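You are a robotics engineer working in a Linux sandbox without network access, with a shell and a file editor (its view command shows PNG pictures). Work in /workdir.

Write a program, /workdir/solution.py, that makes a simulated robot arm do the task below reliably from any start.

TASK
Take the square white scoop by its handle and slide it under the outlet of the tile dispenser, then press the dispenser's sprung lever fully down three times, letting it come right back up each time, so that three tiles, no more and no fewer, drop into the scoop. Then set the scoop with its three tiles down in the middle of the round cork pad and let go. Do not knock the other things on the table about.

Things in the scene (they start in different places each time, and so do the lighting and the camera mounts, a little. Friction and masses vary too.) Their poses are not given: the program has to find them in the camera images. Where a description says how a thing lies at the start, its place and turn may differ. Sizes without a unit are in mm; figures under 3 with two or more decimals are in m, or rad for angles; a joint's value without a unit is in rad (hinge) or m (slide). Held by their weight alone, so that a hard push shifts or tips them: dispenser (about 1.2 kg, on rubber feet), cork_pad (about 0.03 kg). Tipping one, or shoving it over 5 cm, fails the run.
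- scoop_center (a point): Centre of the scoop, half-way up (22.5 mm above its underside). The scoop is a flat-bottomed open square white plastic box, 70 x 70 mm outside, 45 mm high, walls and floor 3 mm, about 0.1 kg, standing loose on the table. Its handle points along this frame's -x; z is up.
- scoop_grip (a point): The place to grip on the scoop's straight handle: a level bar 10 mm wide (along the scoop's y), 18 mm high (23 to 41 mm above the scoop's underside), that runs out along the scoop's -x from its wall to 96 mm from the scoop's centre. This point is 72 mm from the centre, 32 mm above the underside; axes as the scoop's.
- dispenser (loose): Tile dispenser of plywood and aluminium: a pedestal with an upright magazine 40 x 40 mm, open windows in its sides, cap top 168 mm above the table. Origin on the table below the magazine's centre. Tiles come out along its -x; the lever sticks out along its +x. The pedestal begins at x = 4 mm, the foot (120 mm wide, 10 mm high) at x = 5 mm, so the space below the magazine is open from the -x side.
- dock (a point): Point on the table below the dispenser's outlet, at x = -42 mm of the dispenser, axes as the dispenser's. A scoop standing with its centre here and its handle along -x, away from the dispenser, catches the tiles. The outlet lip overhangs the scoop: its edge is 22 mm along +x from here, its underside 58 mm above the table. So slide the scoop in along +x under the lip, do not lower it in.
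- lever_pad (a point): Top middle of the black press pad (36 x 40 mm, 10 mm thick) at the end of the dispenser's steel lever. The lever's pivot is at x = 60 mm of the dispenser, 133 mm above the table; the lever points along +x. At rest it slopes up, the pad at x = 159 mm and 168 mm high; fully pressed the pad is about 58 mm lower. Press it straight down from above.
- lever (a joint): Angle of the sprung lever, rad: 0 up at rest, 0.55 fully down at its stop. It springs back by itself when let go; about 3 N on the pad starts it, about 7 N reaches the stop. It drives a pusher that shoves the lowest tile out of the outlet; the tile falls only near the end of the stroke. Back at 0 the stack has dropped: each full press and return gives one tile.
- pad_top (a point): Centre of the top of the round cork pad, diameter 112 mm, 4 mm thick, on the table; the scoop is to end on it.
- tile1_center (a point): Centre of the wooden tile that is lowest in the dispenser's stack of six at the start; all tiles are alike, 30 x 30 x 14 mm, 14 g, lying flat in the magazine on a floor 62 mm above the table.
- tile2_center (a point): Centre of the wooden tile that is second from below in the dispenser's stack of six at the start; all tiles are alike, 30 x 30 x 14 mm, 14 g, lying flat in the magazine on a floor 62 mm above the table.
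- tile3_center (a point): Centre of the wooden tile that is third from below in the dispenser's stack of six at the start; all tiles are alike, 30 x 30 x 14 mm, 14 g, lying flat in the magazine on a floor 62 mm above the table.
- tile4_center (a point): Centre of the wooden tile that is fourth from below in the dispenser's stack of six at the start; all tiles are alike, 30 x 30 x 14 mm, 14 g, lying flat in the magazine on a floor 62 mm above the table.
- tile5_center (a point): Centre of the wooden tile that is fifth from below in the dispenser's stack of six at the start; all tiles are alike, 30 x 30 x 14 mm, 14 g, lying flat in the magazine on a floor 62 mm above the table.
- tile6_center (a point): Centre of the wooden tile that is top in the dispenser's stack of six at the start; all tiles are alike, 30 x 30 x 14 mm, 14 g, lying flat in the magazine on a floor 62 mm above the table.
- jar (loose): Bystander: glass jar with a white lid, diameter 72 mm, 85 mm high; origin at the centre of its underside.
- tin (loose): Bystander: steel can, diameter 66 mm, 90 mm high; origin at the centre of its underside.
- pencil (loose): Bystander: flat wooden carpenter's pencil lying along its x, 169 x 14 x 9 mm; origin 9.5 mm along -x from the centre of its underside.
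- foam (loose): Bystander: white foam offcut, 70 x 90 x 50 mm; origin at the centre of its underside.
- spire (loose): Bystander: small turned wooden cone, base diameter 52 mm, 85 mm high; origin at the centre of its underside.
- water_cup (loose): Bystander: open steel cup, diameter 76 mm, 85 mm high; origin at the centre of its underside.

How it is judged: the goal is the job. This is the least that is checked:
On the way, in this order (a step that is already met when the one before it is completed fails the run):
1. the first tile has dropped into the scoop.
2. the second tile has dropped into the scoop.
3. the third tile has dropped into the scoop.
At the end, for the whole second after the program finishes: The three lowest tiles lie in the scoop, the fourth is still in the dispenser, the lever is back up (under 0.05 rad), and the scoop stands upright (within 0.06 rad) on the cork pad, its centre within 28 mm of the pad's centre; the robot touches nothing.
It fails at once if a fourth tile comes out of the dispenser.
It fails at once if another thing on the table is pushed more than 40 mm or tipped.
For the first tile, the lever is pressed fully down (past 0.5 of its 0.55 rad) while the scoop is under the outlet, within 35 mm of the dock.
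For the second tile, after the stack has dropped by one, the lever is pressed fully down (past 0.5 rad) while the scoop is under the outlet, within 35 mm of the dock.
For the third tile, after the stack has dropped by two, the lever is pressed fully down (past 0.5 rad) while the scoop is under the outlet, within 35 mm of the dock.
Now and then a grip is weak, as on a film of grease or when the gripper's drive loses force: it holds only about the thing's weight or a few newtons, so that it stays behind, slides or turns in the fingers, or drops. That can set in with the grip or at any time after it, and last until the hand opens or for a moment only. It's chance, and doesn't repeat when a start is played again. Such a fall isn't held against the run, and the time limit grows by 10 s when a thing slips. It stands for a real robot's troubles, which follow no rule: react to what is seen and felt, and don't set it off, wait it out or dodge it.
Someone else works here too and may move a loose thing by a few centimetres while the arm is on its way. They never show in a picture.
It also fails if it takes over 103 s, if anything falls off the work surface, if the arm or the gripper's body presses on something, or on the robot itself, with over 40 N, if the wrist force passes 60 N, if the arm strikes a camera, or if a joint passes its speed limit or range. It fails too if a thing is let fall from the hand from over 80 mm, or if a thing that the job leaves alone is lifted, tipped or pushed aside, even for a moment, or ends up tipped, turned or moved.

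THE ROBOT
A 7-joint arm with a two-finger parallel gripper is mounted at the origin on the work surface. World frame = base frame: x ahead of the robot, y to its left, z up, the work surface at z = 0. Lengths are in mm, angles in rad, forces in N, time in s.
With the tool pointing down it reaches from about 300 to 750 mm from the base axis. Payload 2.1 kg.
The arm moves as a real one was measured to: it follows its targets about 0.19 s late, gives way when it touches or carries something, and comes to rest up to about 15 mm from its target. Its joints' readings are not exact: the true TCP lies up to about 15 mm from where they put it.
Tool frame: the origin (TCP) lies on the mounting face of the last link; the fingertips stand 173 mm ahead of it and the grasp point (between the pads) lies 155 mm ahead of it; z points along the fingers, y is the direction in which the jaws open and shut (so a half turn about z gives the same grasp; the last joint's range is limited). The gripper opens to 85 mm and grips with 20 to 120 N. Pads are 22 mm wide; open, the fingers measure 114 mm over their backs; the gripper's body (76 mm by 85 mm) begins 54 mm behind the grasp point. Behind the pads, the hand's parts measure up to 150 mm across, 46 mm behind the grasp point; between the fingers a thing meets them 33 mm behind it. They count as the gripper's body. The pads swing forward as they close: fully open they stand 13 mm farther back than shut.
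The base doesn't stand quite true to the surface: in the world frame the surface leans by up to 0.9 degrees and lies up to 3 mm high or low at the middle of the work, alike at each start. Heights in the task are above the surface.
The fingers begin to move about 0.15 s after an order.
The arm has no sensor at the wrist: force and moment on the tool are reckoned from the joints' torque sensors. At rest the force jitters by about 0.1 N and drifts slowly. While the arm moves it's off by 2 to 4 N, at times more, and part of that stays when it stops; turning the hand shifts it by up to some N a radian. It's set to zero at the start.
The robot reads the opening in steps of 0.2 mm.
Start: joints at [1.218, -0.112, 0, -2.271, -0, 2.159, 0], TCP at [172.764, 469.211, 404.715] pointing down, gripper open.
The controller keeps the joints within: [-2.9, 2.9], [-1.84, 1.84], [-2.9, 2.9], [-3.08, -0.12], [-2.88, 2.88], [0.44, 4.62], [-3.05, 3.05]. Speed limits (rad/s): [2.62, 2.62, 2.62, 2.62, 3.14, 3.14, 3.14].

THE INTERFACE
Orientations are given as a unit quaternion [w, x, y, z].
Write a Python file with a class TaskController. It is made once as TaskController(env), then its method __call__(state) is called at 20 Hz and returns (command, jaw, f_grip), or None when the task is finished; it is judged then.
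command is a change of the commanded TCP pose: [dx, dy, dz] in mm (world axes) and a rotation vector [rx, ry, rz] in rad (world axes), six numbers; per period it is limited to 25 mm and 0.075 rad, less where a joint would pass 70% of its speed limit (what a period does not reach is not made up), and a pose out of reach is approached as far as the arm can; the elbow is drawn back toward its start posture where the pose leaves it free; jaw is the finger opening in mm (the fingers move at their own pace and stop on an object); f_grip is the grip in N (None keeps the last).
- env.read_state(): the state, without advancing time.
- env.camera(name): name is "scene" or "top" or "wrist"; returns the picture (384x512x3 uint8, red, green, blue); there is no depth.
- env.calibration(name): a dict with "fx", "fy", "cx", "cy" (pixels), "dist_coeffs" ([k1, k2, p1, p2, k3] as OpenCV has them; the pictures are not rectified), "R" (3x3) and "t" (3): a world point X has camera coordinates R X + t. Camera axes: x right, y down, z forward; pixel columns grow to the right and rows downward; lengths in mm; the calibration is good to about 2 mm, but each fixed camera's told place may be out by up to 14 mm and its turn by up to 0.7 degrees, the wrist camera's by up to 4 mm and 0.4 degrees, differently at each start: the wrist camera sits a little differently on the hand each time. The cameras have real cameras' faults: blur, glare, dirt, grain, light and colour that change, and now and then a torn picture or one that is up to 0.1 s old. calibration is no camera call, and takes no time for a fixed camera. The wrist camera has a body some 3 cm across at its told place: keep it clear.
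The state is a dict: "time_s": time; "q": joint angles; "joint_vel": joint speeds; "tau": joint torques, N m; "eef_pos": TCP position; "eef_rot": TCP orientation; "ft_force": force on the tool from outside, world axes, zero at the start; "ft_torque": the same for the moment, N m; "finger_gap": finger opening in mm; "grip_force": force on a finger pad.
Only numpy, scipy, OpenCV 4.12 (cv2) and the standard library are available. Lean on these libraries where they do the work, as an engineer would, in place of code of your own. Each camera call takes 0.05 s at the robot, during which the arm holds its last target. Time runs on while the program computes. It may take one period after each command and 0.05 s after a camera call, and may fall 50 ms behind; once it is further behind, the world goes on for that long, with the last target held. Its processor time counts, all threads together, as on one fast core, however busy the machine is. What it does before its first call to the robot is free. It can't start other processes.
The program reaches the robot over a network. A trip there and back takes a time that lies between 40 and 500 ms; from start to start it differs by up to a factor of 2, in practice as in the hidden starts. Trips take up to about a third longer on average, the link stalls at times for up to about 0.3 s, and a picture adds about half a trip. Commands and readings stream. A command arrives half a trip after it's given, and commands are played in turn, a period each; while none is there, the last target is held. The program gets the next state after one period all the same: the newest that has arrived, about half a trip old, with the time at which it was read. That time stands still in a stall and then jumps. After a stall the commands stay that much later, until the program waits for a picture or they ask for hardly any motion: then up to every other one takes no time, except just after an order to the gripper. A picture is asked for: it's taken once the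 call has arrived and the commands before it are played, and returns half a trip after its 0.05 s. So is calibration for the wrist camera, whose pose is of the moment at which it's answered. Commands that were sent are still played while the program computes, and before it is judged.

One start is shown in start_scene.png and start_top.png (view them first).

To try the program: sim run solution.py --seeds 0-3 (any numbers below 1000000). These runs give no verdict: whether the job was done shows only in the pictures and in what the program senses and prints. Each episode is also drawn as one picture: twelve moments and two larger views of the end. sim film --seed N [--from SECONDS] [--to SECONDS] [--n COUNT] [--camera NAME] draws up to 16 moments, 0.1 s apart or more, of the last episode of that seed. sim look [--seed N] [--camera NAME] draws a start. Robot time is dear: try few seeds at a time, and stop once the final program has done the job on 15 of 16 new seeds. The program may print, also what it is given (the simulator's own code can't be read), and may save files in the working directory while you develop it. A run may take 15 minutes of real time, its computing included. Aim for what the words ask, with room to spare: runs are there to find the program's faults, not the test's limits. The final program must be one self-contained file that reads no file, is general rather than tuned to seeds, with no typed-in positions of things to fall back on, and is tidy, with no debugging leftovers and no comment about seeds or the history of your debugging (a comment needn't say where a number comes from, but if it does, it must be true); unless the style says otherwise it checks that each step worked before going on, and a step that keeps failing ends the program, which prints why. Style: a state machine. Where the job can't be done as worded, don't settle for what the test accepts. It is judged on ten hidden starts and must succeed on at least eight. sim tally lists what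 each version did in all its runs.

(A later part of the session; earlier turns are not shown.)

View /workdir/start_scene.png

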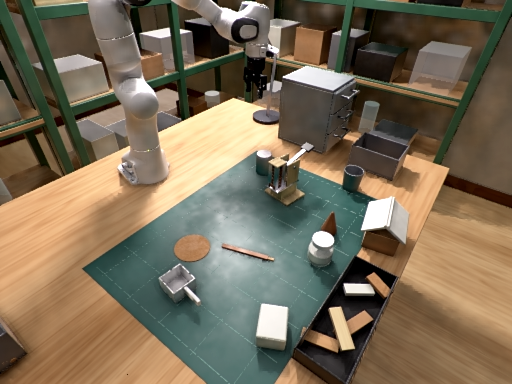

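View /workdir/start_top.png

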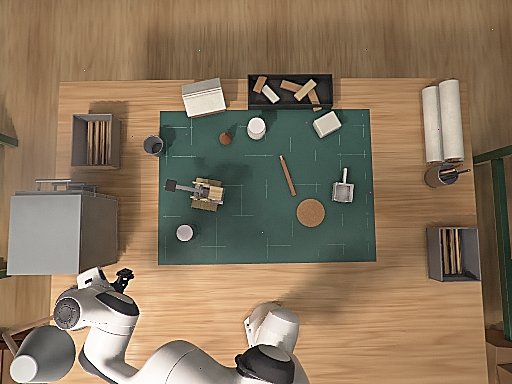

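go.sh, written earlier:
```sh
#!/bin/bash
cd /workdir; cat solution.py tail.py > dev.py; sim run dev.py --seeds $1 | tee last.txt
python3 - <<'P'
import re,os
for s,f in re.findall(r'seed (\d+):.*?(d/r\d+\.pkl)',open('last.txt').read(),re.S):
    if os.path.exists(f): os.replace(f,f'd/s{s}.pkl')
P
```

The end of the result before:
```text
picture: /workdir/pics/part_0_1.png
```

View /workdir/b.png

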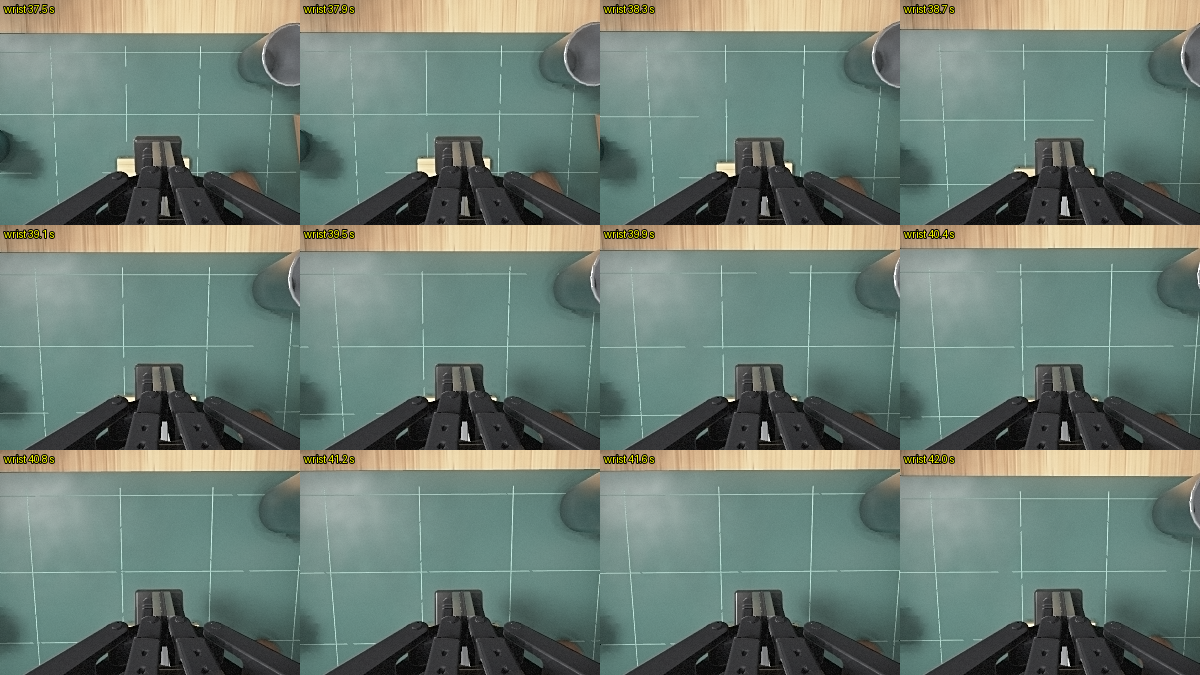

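```bash
cd /workdir; cat > ed.py <<'E'
s=open('solution.py').read()
def rep(a,b):
    global s
    assert s.count(a)==1,(s.count(a),a)
    s=s.replace(a,b)
def between(a,b,new):
    global s
    i=s.index(a); j=s.index(b,i+1); s=s[:i]+new+s[j:]
def save(): open('solution.py','w').write(s)
E
python3 - <<'E'
from ed import *
rep('''        self.sent = self.hand
        self.goal = unwound(self.sent)
        self.recent = deque([self.sent] * 15, maxlen=15)
        self.bias = np.zeros(6)
''','''        self.sent = self.hand @ TOOL_IN_HAND
        self.goal = unwound(self.hand)
        self.recent = deque([self.hand] * 15, maxlen=15)
        self.bias = np.zeros(6)
        self.lead = np.zeros(3)
''')
rep('''        self.recent.append(reference)
''','''        self.lead += reference[:3, 3] - self.recent[-1][:3, 3]
        self.lead /= max(1, norm(self.lead) / FRICTION_LEAD)
        self.recent.append(reference)
''')
rep("0.09 * np.clip(error, -5, 5)","0.09 * np.clip(error, -7, 7)")
rep('''        step = difference(nudged(reference, self.bias - self._levelling(reference)), self.sent)
''','''        target = pose(*self.lead) @ nudged(reference, self.bias - self._levelling(reference))
        step = difference(target @ TOOL_IN_HAND, self.sent)
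''')
rep("MAX_STEP = (24.5, 0.074)\n","FRICTION_LEAD = 2.5                                 # the joints' friction stops the arm short\nMAX_STEP = (24.5, 0.074)\n")
# materials
rep('''# Each material stands out from the table as the bright side of an edge in its own channel.
WHITE, WOOD, BLACK = range(3)
''','''# Each material stands out from the table as the bright side of an edge in its own channel,
# though the glossy ones may show either way.
WHITE, WOOD, BLACK, STEEL = range(4)
GLOSSY = (BLACK, STEEL)
''')
rep("WHITE, LEVER_PAD),   # lever","STEEL, LEVER_PAD),   # lever")
rep("WOOD: red, BLACK: -green}","WOOD: red, BLACK: -green, STEEL: red}")
rep('''            best = np.argmax(drop, 1)
''','''            drop = np.where(np.isin(material, GLOSSY)[:, None], np.abs(drop), drop)
            best = np.argmax(drop, 1)
''')
between("def tile_picture","# ------",'''def scoop_contents(view, scoop):
    """How red the inside of the scoop is, at 1 mm a pixel; NaN where it is hidden."""
    steps = np.arange(-31, 32.0)
    grid = np.stack(np.meshgrid(steps, steps, [25.0], indexing="ij"), -1)[:, :, 0]
    pixels = view.project(apply(scoop, grid))
    red, _, blue = cv2.split(view.sample(cv2.GaussianBlur(view.rgb, (0, 0), 1.0), pixels))
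    return np.where(view.sample(view.clear, pixels), (red - blue) / (red + blue + 10), np.nan)


def tile_was_added(before, after):
    """Whether reddish wood now covers a part of the scoop that was bare."""
    return np.count_nonzero((after - before > 0.08) & (after > 0.1)) > 40


''')
rep("PRESS_X = 156\n","HOLDING_GAP = (5, 13)\nPRESS_X = 155\n")
between("    def check_grip","    # ---- states",'''    def holding(self):
        """Whether the fingers are shut on the handle with a firm grip."""
        state = self.arm.state
        return (HOLDING_GAP[0] < state["finger_gap"] < HOLDING_GAP[1]
                and state["grip_force"] > 0.6 * GRIP_FORCE)

    def check_grip(self):
        """Measure the scoop in the hand: the view, or None if the scoop is not held level."""
        arm = self.arm
        for _ in range(2):
            view = arm.wrist_view()
            fit = view.locate(SCOOP, arm.hand @ inv(self.grip), 15, 0, IN_HAND)
            x, _, z, _, pitch, _ = coords(inv(GRIP) @ inv(fit.pose) @ arm.hand)
            if (trusted(fit, 0.5, 18) and self.holding()
                    and abs(x) < 12 and abs(z) < 9 and abs(pitch) < 0.09):
                self.scoop, self.grip = fit.pose, inv(fit.pose) @ arm.hand
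                return view
        self.setback("the grip on the scoop gave way")
        return None

    def follow_dispenser(self):
        """Allow for the dispenser having been moved while the held scoop hides it from the wrist."""
        before = self.layout["dispenser"]
        top = self.arm.top_view()
        steps = np.arange(-60, 61, 3.0)
        score, now = candidates(top, before[:3, 3] + list(product(steps, steps, [0])), DISPENSER,
                                coords(before)[3] + np.linspace(-0.36, 0.36, 13))[0]
        print("top", score, np.round(difference(now, before), 2))
        if score > 0.35 and distance(now, before) > 10:
            self.report("  the dispenser has been moved")
            self.dispenser = nudged(self.first_seen["dispenser"], difference(now, before))

    def from_dock(self):
        """The scoop's offset from the dock along and across the dispenser."""
        return apply(inv(self.dispenser @ DOCK), self.scoop[:3, 3])[:2]

    def obstacles(self, **models):
        return [(model, self.expected(name)) for name, model in models.items() if name in self.layout]

    def lower_onto(self, height):
        arm = self.arm
        x, y, _, heading = coords(pose(*arm.goal) @ inv(self.grip))[:4]
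        self.scoop = pose(x, y, height, heading)
        arm.trimming = False
        weight = arm.force[2]
        yield from arm.shift(pose(z=-4) @ self.scoop @ self.grip, speed=35,
                             stop=lambda: arm.force[2] > weight + 6)
        yield from arm.wait(0.25)

''')
between("    def lower_onto(self, height):\n        arm = self.arm\n        x, y, _, heading = coords(pose(*arm.goal) @ inv(self.grip))[:4]\n        self.scoop = pose(x, y, height, heading)\n        arm.trimming = False\n        weight = arm.force[2]\n        yield from arm.shift(pose(z=-3)","    def release","")
rep("        self.offsets = {}           # from those to what the wrist camera first measured\n","        self.first_seen = {}        # poses as the wrist camera first measured them\n")
rep("# tile_picture() before","# scoop_contents() before")
between("        offset = np.median(list(self.offsets","    def look_from",'''        offsets = [T[:3, 3] - self.layout[seen][:3, 3] for seen, T in self.first_seen.items()]
        return pose(*np.median(offsets or [np.zeros(3)], 0)) @ self.layout[name]

    def register(self, name, T):
        self.first_seen.setdefault(name, T)
        return T

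''')
rep('("first lid", "second lid")','("lid_a", "lid_b")')
between('''            if arm.state["finger_gap"] < 13 and''',"    def put_back",'''            if self.holding():
                return self.lift
        self.setback("the fingers got no firm hold of the handle")
        return self.release

    def lift(self):
        """Raise the scoop to carrying height, sliding it out first if it is under the lip."""
        arm = self.arm
        arm.trimming = True
        along, across = self.from_dock()
        depth = along + DOCK[0, 3] - AT_LIP[0, 3]
        if depth > 0 and abs(across) < 70:
            outside = pose(*-(depth + 3) * self.dispenser[:3, 0]) @ self.scoop
            route = [pose(z=SLIDE_HEIGHT) @ self.scoop, pose(z=SLIDE_HEIGHT) @ outside,
                     pose(z=CARRY_HEIGHT) @ outside @ pose(-4)]
        else:
            route = [pose(z=CARRY_HEIGHT) @ self.scoop]
        yield from arm.shift(*[T @ self.grip for T in route], speed=60)
        yield from arm.settle(5)
        return self.carry if self.check_grip() else self.put_back

    def carry(self):
        """Carry the scoop low to the front of the dock or, once it is filled, over the pad."""
        arm = self.arm
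        filled = self.tiles == TILES_WANTED
        target = self.pad if filled else self.dispenser @ BEFORE_DOCK
        start = coords(pose(*arm.goal) @ inv(self.grip))
        start[3] = np.unwrap([arm.goal[3], start[3]])[1]
        end = np.r_[target[:2, 3], start[3] if filled else unwound(target @ GRIP)[3]]
        tall = self.obstacles(foam=FOAM, lid_a=LID, lid_b=LID, spire=SPIRE)
        pencil, pad = self.obstacles(pencil=PENCIL), [(CORK_PAD, self.pad)]
        path, free = plan_carry(start[[0, 1, 3]], end, tall + [(DISPENSER[:4], self.dispenser)],
                                pencil if filled else pencil + pad, 1.5 if filled else 0.0)
        heights = np.linspace(start[2], target[2, 3] + CARRY_HEIGHT, len(path))
        if free:
            halts = crossings(path, pencil + pad)
        else:
            path, halts = np.vstack([path[0], path, path[-1]]), []
            heights = np.r_[heights[0], heights + HOP_HEIGHT - CARRY_HEIGHT, heights[-1]]
        for number, leg in enumerate(np.split(np.insert(path, 2, heights, axis=1), halts)):
            if number and not self.check_grip():
                return self.put_back
            route = np.array([coords(pose(*point) @ self.grip) for point in leg])
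            route[:, 3] = np.unwrap(np.r_[arm.goal[3], route[:, 3]])[1:]
            arrived = yield from arm.follow(route, CARRY_SPEED, CARRY_TURN,
                                            stop=lambda: not self.holding())
            yield from arm.settle()
            if not arrived:
                return self.carry if self.check_grip() else self.put_back
        return self.place if filled else self.dock

    def dock(self):
        """Lower the scoop in front of the lip and slide it in under the outlet."""
        arm = self.arm
        if not self.check_grip():
            return self.put_back
        self.follow_dispenser()
        low = self.dispenser @ pose(z=SLIDE_HEIGHT)
        entry = low @ AT_LIP @ self.grip
        yield from arm.shift(pose(z=14) @ entry, entry, speed=60)
        yield from arm.settle(3)
        blocked = arm.pushed(9)
        if not ((yield from arm.shift(low @ DOCK @ self.grip, speed=40, stop=blocked))
                and (yield from arm.settle(2, stop=blocked))):
            self.setback("the scoop met something on the way into the dock")
            yield from arm.shift(entry, speed=60)
        yield from self.lower_onto(self.dispenser[2, 3])
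        return self.release

    def place(self):
        """Centre the scoop over the pad, whose rim shows around it, and lower it."""
        arm = self.arm
        view = self.check_grip()
        if not view:
            return self.put_back
        view.hide(SCOOP, self.scoop)
        fit = view.locate(CORK_PAD, self.pad, 54, 0, ON_TABLE)
        if trusted(fit, 0.7, 20):
            self.pad = fit.pose
        target = pose(*self.pad[:3, 3], coords(self.scoop)[3]) @ self.grip
        yield from arm.shift(pose(z=CARRY_HEIGHT - 4) @ target, pose(z=7) @ target, speed=70)
        yield from arm.settle(3)
        yield from self.lower_onto(self.pad[2, 3])
        return self.release

''')
rep("self.inspect_dock if self.near_dock() else","self.inspect_dock if norm(self.from_dock()) < 50 else")
rep('''    return path[:, :, 0], room.min() > min(12, room[0] - 3, room[-1] - 3)
''','''    return path[:, :, 0], room.min() > min(12, room[0] - 3, room[-1] - 3)


def crossings(path, flat):
    """Where along the path a scoop that had drooped in the fingers would begin to hit flat things."""
    x, y, heading = path.T[..., None]
    box = x + 1j * y + np.exp(1j * heading) * (FOOTPRINT[:4, :2] @ (1, 1j))
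    travelled = np.r_[0, np.cumsum(np.abs(np.diff(box[:, 0])))]
    halts = [0]
    over = np.array([clearance(box, [thing]).min(1) < 30 for thing in flat])
    for k in np.flatnonzero((over[:, 1:] & ~over[:, :-1]).any(0)) + 1:
        if travelled[k] - travelled[halts[-1]] > 60 and travelled[-1] - travelled[k] > 15:
            halts.append(k)
    return halts[1:]
''')
rep("(-55, 0, TRAVEL_HEIGHT","(-60, 0, TRAVEL_HEIGHT")
between("        contents = tile_picture","    def inspect_pad",'''        contents = scoop_contents(view, self.scoop)
        if self.contents is not None:
            if tile_was_added(self.contents, contents):
                self.tiles += 1
                self.report(f"  tile {self.tiles} is in the scoop")
            elif self.stop_felt:
                self.setback("the lever reached its stop but no new tile shows in the scoop")
                return self.inspect_dock
            else:
                self.setback("the lever did not reach its stop")
        self.contents, self.last_contents = None, contents
        if self.tiles == TILES_WANTED:
            return self.grasp
        if distance(seen, self.dispenser) > 10:
            self.dispenser = seen
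        if distance(self.scoop, seen @ DOCK) > 10:
            self.setback("the scoop is not under the outlet")
            self.dispenser = seen
            return self.grasp
        return self.sight_lever

    def sight_lever(self):
        """Measure the lever from close by, which also shows that it has come right back up."""
        self.arm.jaw = 0.0
        view = yield from self.look_from(self.dispenser @ pose(95, 0, TRAVEL_HEIGHT + 10))
        fit = view.locate(DISPENSER, self.dispenser, 45, 0.14, STANDING)
        if not trusted(fit):
            self.setback("the lever is not seen at rest")
            return self.sight_lever
        moved, self.dispenser = distance(fit.pose, self.dispenser) > 12, fit.pose
        return self.inspect_dock if moved or self.contents is not None else self.press

    def press(self):
        """Press the lever down, ever more slowly, until its stop is felt, and let it come back."""
        arm = self.arm

        def at(height):
            return self.dispenser @ pose(PRESS_X - FINGER_HEEL[0], 0, height)

        top, bottom = press_height(0), press_height(LEVER_TRAVEL)
        yield from arm.shift(at(top + 28), at(top + 12), speed=200, ramp=5)
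        yield from arm.settle(4)
        arm.trimming = False
        self.contents, self.stop_felt = self.last_contents, False
        free, end = arm.force[2], at(bottom)[2, 3]
        history = []
        while arm.goal[2] > end - 45 and not self.stop_felt:
            now, left, force = arm.state["time_s"], arm.hand[2, 3] - end, arm.force[2] - free
            history.append((now, left, force))
            times, lefts, forces = zip(*history)
            stalled = np.interp(now - 0.2, times, lefts) - left < 1.0
            stiffened = force - np.interp(now - 0.4, times, forces) > 1.0
            self.stop_felt = left < 7 and force > 4 and stalled and stiffened
            if left < -7 or force > 14:
                break
            arm.goal[2] -= PERIOD * np.clip(1.6 * (left - 6), 12, 70)
            yield
        print("press", self.stop_felt, round(left, 1), round(force, 1), round(arm.goal[2] - end, 1))
        yield from arm.shift(at(TRAVEL_HEIGHT), speed=140, ramp=2)
        arm.trimming = True
        return self.sight_lever if self.tiles == TILES_WANTED - 1 else self.inspect_dock

''')
rep("        self.tiles = 0\n","        self.last_contents = None\n        self.stop_felt = False\n        self.tiles = 0\n")
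save()
E
./go.sh 2-3; python3 show.py 2; cp a.png b.png; python3 show.py 3
```

View /workdir/b.png

```text
seed 2: ran (80.3 s, 1.44 s of it while the program computed)
  peaks (forces smoothed over 0.04 s; joint_speed as a share of its limit): {'wrist_N': 11.39, 'joint_speed': 0.44}; upsets: ['scoop was moved 19 mm at 10.4 s']
  printed:
    d/r215780410.pkl
    top 0.68753135 [-0.   -0.05 -0.    0.   -0.    0.  ]
    press True 6.0 11.3 -19.7
     40.1 s    tile 1 is in the scoop
    press True 1.0 10.2 -21.4
     48.2 s    the lever reached its stop but no new tile shows in the scoop
     49.1 s    the lever reached its stop but no new tile shows in the scoop
     50.0 s    the lever reached its stop but no new tile shows in the scoop
     50.9 s    the lever reached its stop but no new tile shows in the scoop
     51.8 s    tile 2 is in the scoop
    press True 2.4 7.8 -18.2
     61.0 s    tile 3 is in the scoop
     78.9 s  done: the scoop stands on the pad with 3 tiles
seed 3: ran (79.01 s, 1.39 s of it while the program computed)
  peaks (forces smoothed over 0.04 s; joint_speed as a share of its limit): {'wrist_N': 10.87, 'joint_speed': 0.5}; upsets: ['scoop was moved 25 mm at 8.3 s']
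  printed:
    d/r215780394.pkl
    top 0.4728084 [-0.49  0.42 -0.    0.    0.   -0.  ]
    press True -1.0 10.3 -23.4
     40.8 s    tile 1 is in the scoop
    press True -3.7 9.4 -24.3
     51.0 s    tile 2 is in the scoop
    press True -3.7 8.5 -24.7
     62.1 s    tile 3 is in the scoop
     77.6 s  done: the scoop stands on the pad with 3 tiles
seed 2 drawn, picture: /workdir/pics/film_4_2.png
seed 3 drawn, picture: /workdir/pics/film_4_3.png
2 run
0.1 survey | 0.1 find_dispenser | 5.7 find_pad | 9.2 find_scoop | 11.7 grasp | 16.3 lift | 18.3 carry | 23.7 dock | 27.0 release | 27.4 back_off | 27.9 inspect_dock | 29.9 sight_lever | 32.9 press | 37.6 inspect_dock | 40.1   tile 1 is in the scoop | 40.1 sight_lever | 42.0 press | 46.2 inspect_dock | 48.2   the lever reached its stop but no new tile shows in the scoop | 48.2 inspect_dock | 49.1   the lever reached its stop but no new tile shows in the scoop | 49.1 inspect_dock | 50.0   the lever reached its stop but no new tile shows in the scoop | 50.0 inspect_dock | 50.9   the lever reached its stop but no new tile shows in the scoop | 50.9 inspect_dock | 51.8   tile 2 is in the scoop | 51.8 sight_lever | 53.5 press | 57.8 sight_lever | 59.3 inspect_dock | 61.0   tile 3 is in the scoop | 61.0 grasp | 66.0 lift | 67.9 carry | 73.9 place | 76.7 release | 77.1 back_off | 77.6 inspect_pad | 78.9 done: the scoop stands on the pad with 3 tiles
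5.7 find_dispenser DISPENSER [507.6  97.2   5. ] [ 1.339  0.011 -0.041] 0.93 203
9.2 find_pad CORK_PAD [ 407.8 -241.2   11.3] [-0.012 -0.     0.   ] 1.00 117
11.7 find_scoop SCOOP [ 640.5 -127.6   13.4] [ 0.214 -0.    -0.   ] 0.98 129
13.6 grasp SCOOP [ 641.8 -127.7   11.5] [ 0.215 -0.001 -0.001] 0.95 102
18.3 lift SCOOP [ 644.7 -127.7   32.6] [ 0.214 -0.008  0.003] 0.98 65 grip [-71.488   0.339  40.294   0.006   0.006   0.001]
20.9 carry SCOOP [ 544.4 -133.7   32.2] [ 1.117 -0.021 -0.   ] 0.97 63 grip [-71.684   0.457  40.742   0.003   0.012   0.003]
23.9 dock SCOOP [478.9  28.1  29.9] [ 1.33   0.01  -0.012] 0.95 62 grip [-71.71    0.465  40.373   0.003   0.007   0.004]
29.9 inspect_dock DISPENSER [497.5 102.5   6.4] [ 1.346 -0.     0.   ] 0.98 43
29.9 inspect_dock SCOOP [485.6  62.6   7.9] [ 1.339 -0.     0.   ] 0.98 103
32.9 sight_lever DISPENSER [496.5 104.1  -1.9] [ 1.339 -0.005  0.003] 0.83 113
40.1 inspect_dock DISPENSER [498.7 103.4   5.3] [ 1.341 -0.005  0.003] 1.00 45
40.1 inspect_dock SCOOP [486.6  62.9   9. ] [ 1.337  0.    -0.   ] 1.00 92
42.0 sight_lever DISPENSER [498.1 103.6   3.9] [ 1.339 -0.002  0.002] 0.81 105
48.2 inspect_dock DISPENSER [496.7 103.2   7.3] [ 1.346 -0.003  0.002] 0.93 42
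48.2 inspect_dock SCOOP [485.2  63.4   9.3] [ 1.339  0.    -0.   ] 1.00 93
49.1 inspect_dock DISPENSER [498.4 102.4   7.5] [ 1.337 -0.002  0.002] 1.00 41
49.1 inspect_dock SCOOP [486.7  62.1   9.5] [ 1.336  0.    -0.   ] 1.00 95
50.0 inspect_dock DISPENSER [498.4 102.9   7.5] [ 1.338 -0.002  0.002] 0.98 43
50.0 inspect_dock SCOOP [486.5  63.    9.9] [ 1.34  0.   -0.  ] 1.00 93
50.9 inspect_dock DISPENSER [499.3 102.2   5.6] [ 1.345 -0.002  0.002] 0.96 44
50.9 inspect_dock SCOOP [487.3  62.4   8.3] [ 1.337  0.    -0.   ] 1.00 94
51.8 inspect_dock DISPENSER [498.3 102.7   6.4] [ 1.342 -0.002  0.002] 1.00 44
51.8 inspect_dock SCOOP [486.5  62.5  10. ] [ 1.337  0.001 -0.   ] 1.00 94
53.5 sight_lever DISPENSER [497.4 103.2   3. ] [1.336 0.002 0.002] 0.87 112
59.3 sight_lever DISPENSER [495.5 103.5  -2.4] [ 1.339 -0.005  0.004] 0.80 110
61.0 inspect_dock DISPENSER [498.4 104.4   6.4] [ 1.346 -0.005  0.004] 1.00 42
61.0 inspect_dock SCOOP [486.5  63.8   8.7] [ 1.339  0.001 -0.   ] 1.00 95
63.6 grasp SCOOP [487.7  62.4   6.4] [ 1.342  0.    -0.002] 0.92 100
67.9 lift SCOOP [479.3  33.6  22.6] [ 1.356  0.003 -0.005] 0.94 61 grip [-70.612   0.352  40.46   -0.     -0.003   0.001]
71.4 carry SCOOP [ 348.9 -128.6   29.9] [1.275 0.006 0.005] 1.00 65 grip [-70.609   0.401  40.167  -0.     -0.008   0.002]
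74.2 place SCOOP [ 411.6 -244.4   33. ] [ 1.212 -0.007 -0.005] 1.00 65 grip [-70.646   0.416  40.6    -0.     -0.003   0.004]
74.2 place CORK_PAD [ 410.3 -244.6   11.3] [-0.147 -0.     0.   ] 1.00 39
78.9 inspect_pad SCOOP [ 407.2 -241.8   16.5] [1.212 0.    0.   ] 0.97 128
78.9 inspect_pad CORK_PAD [ 408.8 -242.6   11.3] [-0.12 -0.    0.  ] 1.00 83
0.1 survey | 0.1 find_dispenser | 4.0 find_pad | 7.5 find_scoop | 10.7 grasp | 15.6 lift | 17.6 carry | 22.2 dock | 27.5 release | 27.8 back_off | 28.4 inspect_dock | 29.5 sight_lever | 32.3 press | 37.9 inspect_dock | 40.8   tile 1 is in the scoop | 40.8 sight_lever | 42.6 press | 48.1 inspect_dock | 51.0   tile 2 is in the scoop | 51.0 sight_lever | 52.7 press | 58.3 sight_lever | 59.5 inspect_dock | 62.1   tile 3 is in the scoop | 62.1 grasp | 67.0 lift | 69.7 carry | 73.5 place | 75.6 release | 75.9 back_off | 76.5 inspect_pad | 77.6 done: the scoop stands on the pad with 3 tiles
4.0 find_dispenser DISPENSER [448.1 197.1   8.4] [ 2.222  0.041 -0.017] 0.90 199
7.5 find_pad CORK_PAD [665.  -98.   12.7] [ 0.021 -0.     0.   ] 1.00 117
10.7 find_scoop SCOOP [ 391.9 -290.9   12.4] [ 1.773  0.    -0.001] 0.98 130
13.0 grasp SCOOP [ 390.1 -289.9   12.8] [ 1.778 -0.    -0.002] 0.93 99
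17.6 lift SCOOP [ 390.5 -291.8   33.1] [ 1.79   0.007 -0.004] 1.00 65 grip [-71.562   0.185  39.026  -0.005  -0.011   0.   ]
22.4 dock SCOOP [487.6 141.4  25.9] [2.231 0.008 0.003] 0.95 62 grip [-71.514   0.252  39.332  -0.006  -0.008   0.001]
29.5 inspect_dock DISPENSER [435.9 199.6   6.6] [ 2.237 -0.     0.   ] 0.92 49
29.5 inspect_dock SCOOP [458.7 168.5  10.1] [ 2.219 -0.    -0.   ] 0.97 95
32.3 sight_lever DISPENSER [435.9 203.    1.7] [2.225 0.    0.004] 0.77 102
40.8 inspect_dock DISPENSER [436.8 202.2   8.9] [ 2.239 -0.     0.004] 0.90 36
40.8 inspect_dock SCOOP [459.7 170.5  12.1] [ 2.214  0.    -0.001] 1.00 97
42.6 sight_lever DISPENSER [436.3 202.4   4.2] [ 2.221 -0.001  0.003] 0.80 107
51.0 inspect_dock DISPENSER [437.  202.1   8. ] [ 2.236 -0.001  0.003] 0.93 38
51.0 inspect_dock SCOOP [460.  170.4  11.9] [ 2.214  0.    -0.001] 1.00 97
52.7 sight_lever DISPENSER [436.8 202.6   4. ] [ 2.222 -0.002  0.004] 0.79 106
59.5 sight_lever DISPENSER [436.  202.4   3.9] [2.224 0.    0.004] 0.84 112
62.1 inspect_dock DISPENSER [436.4 202.    6.6] [2.237 0.    0.004] 0.93 37
62.1 inspect_dock SCOOP [459.7 170.3  11.5] [ 2.213  0.    -0.002] 1.00 93
64.2 grasp SCOOP [460.5 169.2   8. ] [ 2.216  0.    -0.003] 0.91 99
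69.7 lift SCOOP [482.  141.7  30. ] [ 2.237 -0.005 -0.002] 0.97 63 grip [-70.485   0.319  40.269  -0.005   0.003   0.001]
72.0 carry SCOOP [631.2  10.6  31. ] [1.936 0.002 0.006] 0.98 64 grip [-70.511   0.173  40.246  -0.003   0.005   0.001]
73.7 place SCOOP [669.2 -93.8  32.6] [ 1.764 -0.003 -0.002] 1.00 65 grip [-70.493   0.194  40.356  -0.003   0.002   0.001]
73.7 place CORK_PAD [667.  -98.7  12.7] [ 0.184 -0.    -0.   ] 0.84 36
77.6 inspect_pad SCOOP [666.2 -97.6  18.8] [1.766 0.    0.   ] 0.98 130
77.6 inspect_pad CORK_PAD [665.7 -97.6  12.7] [ 0.009 -0.     0.   ] 1.00 82
```

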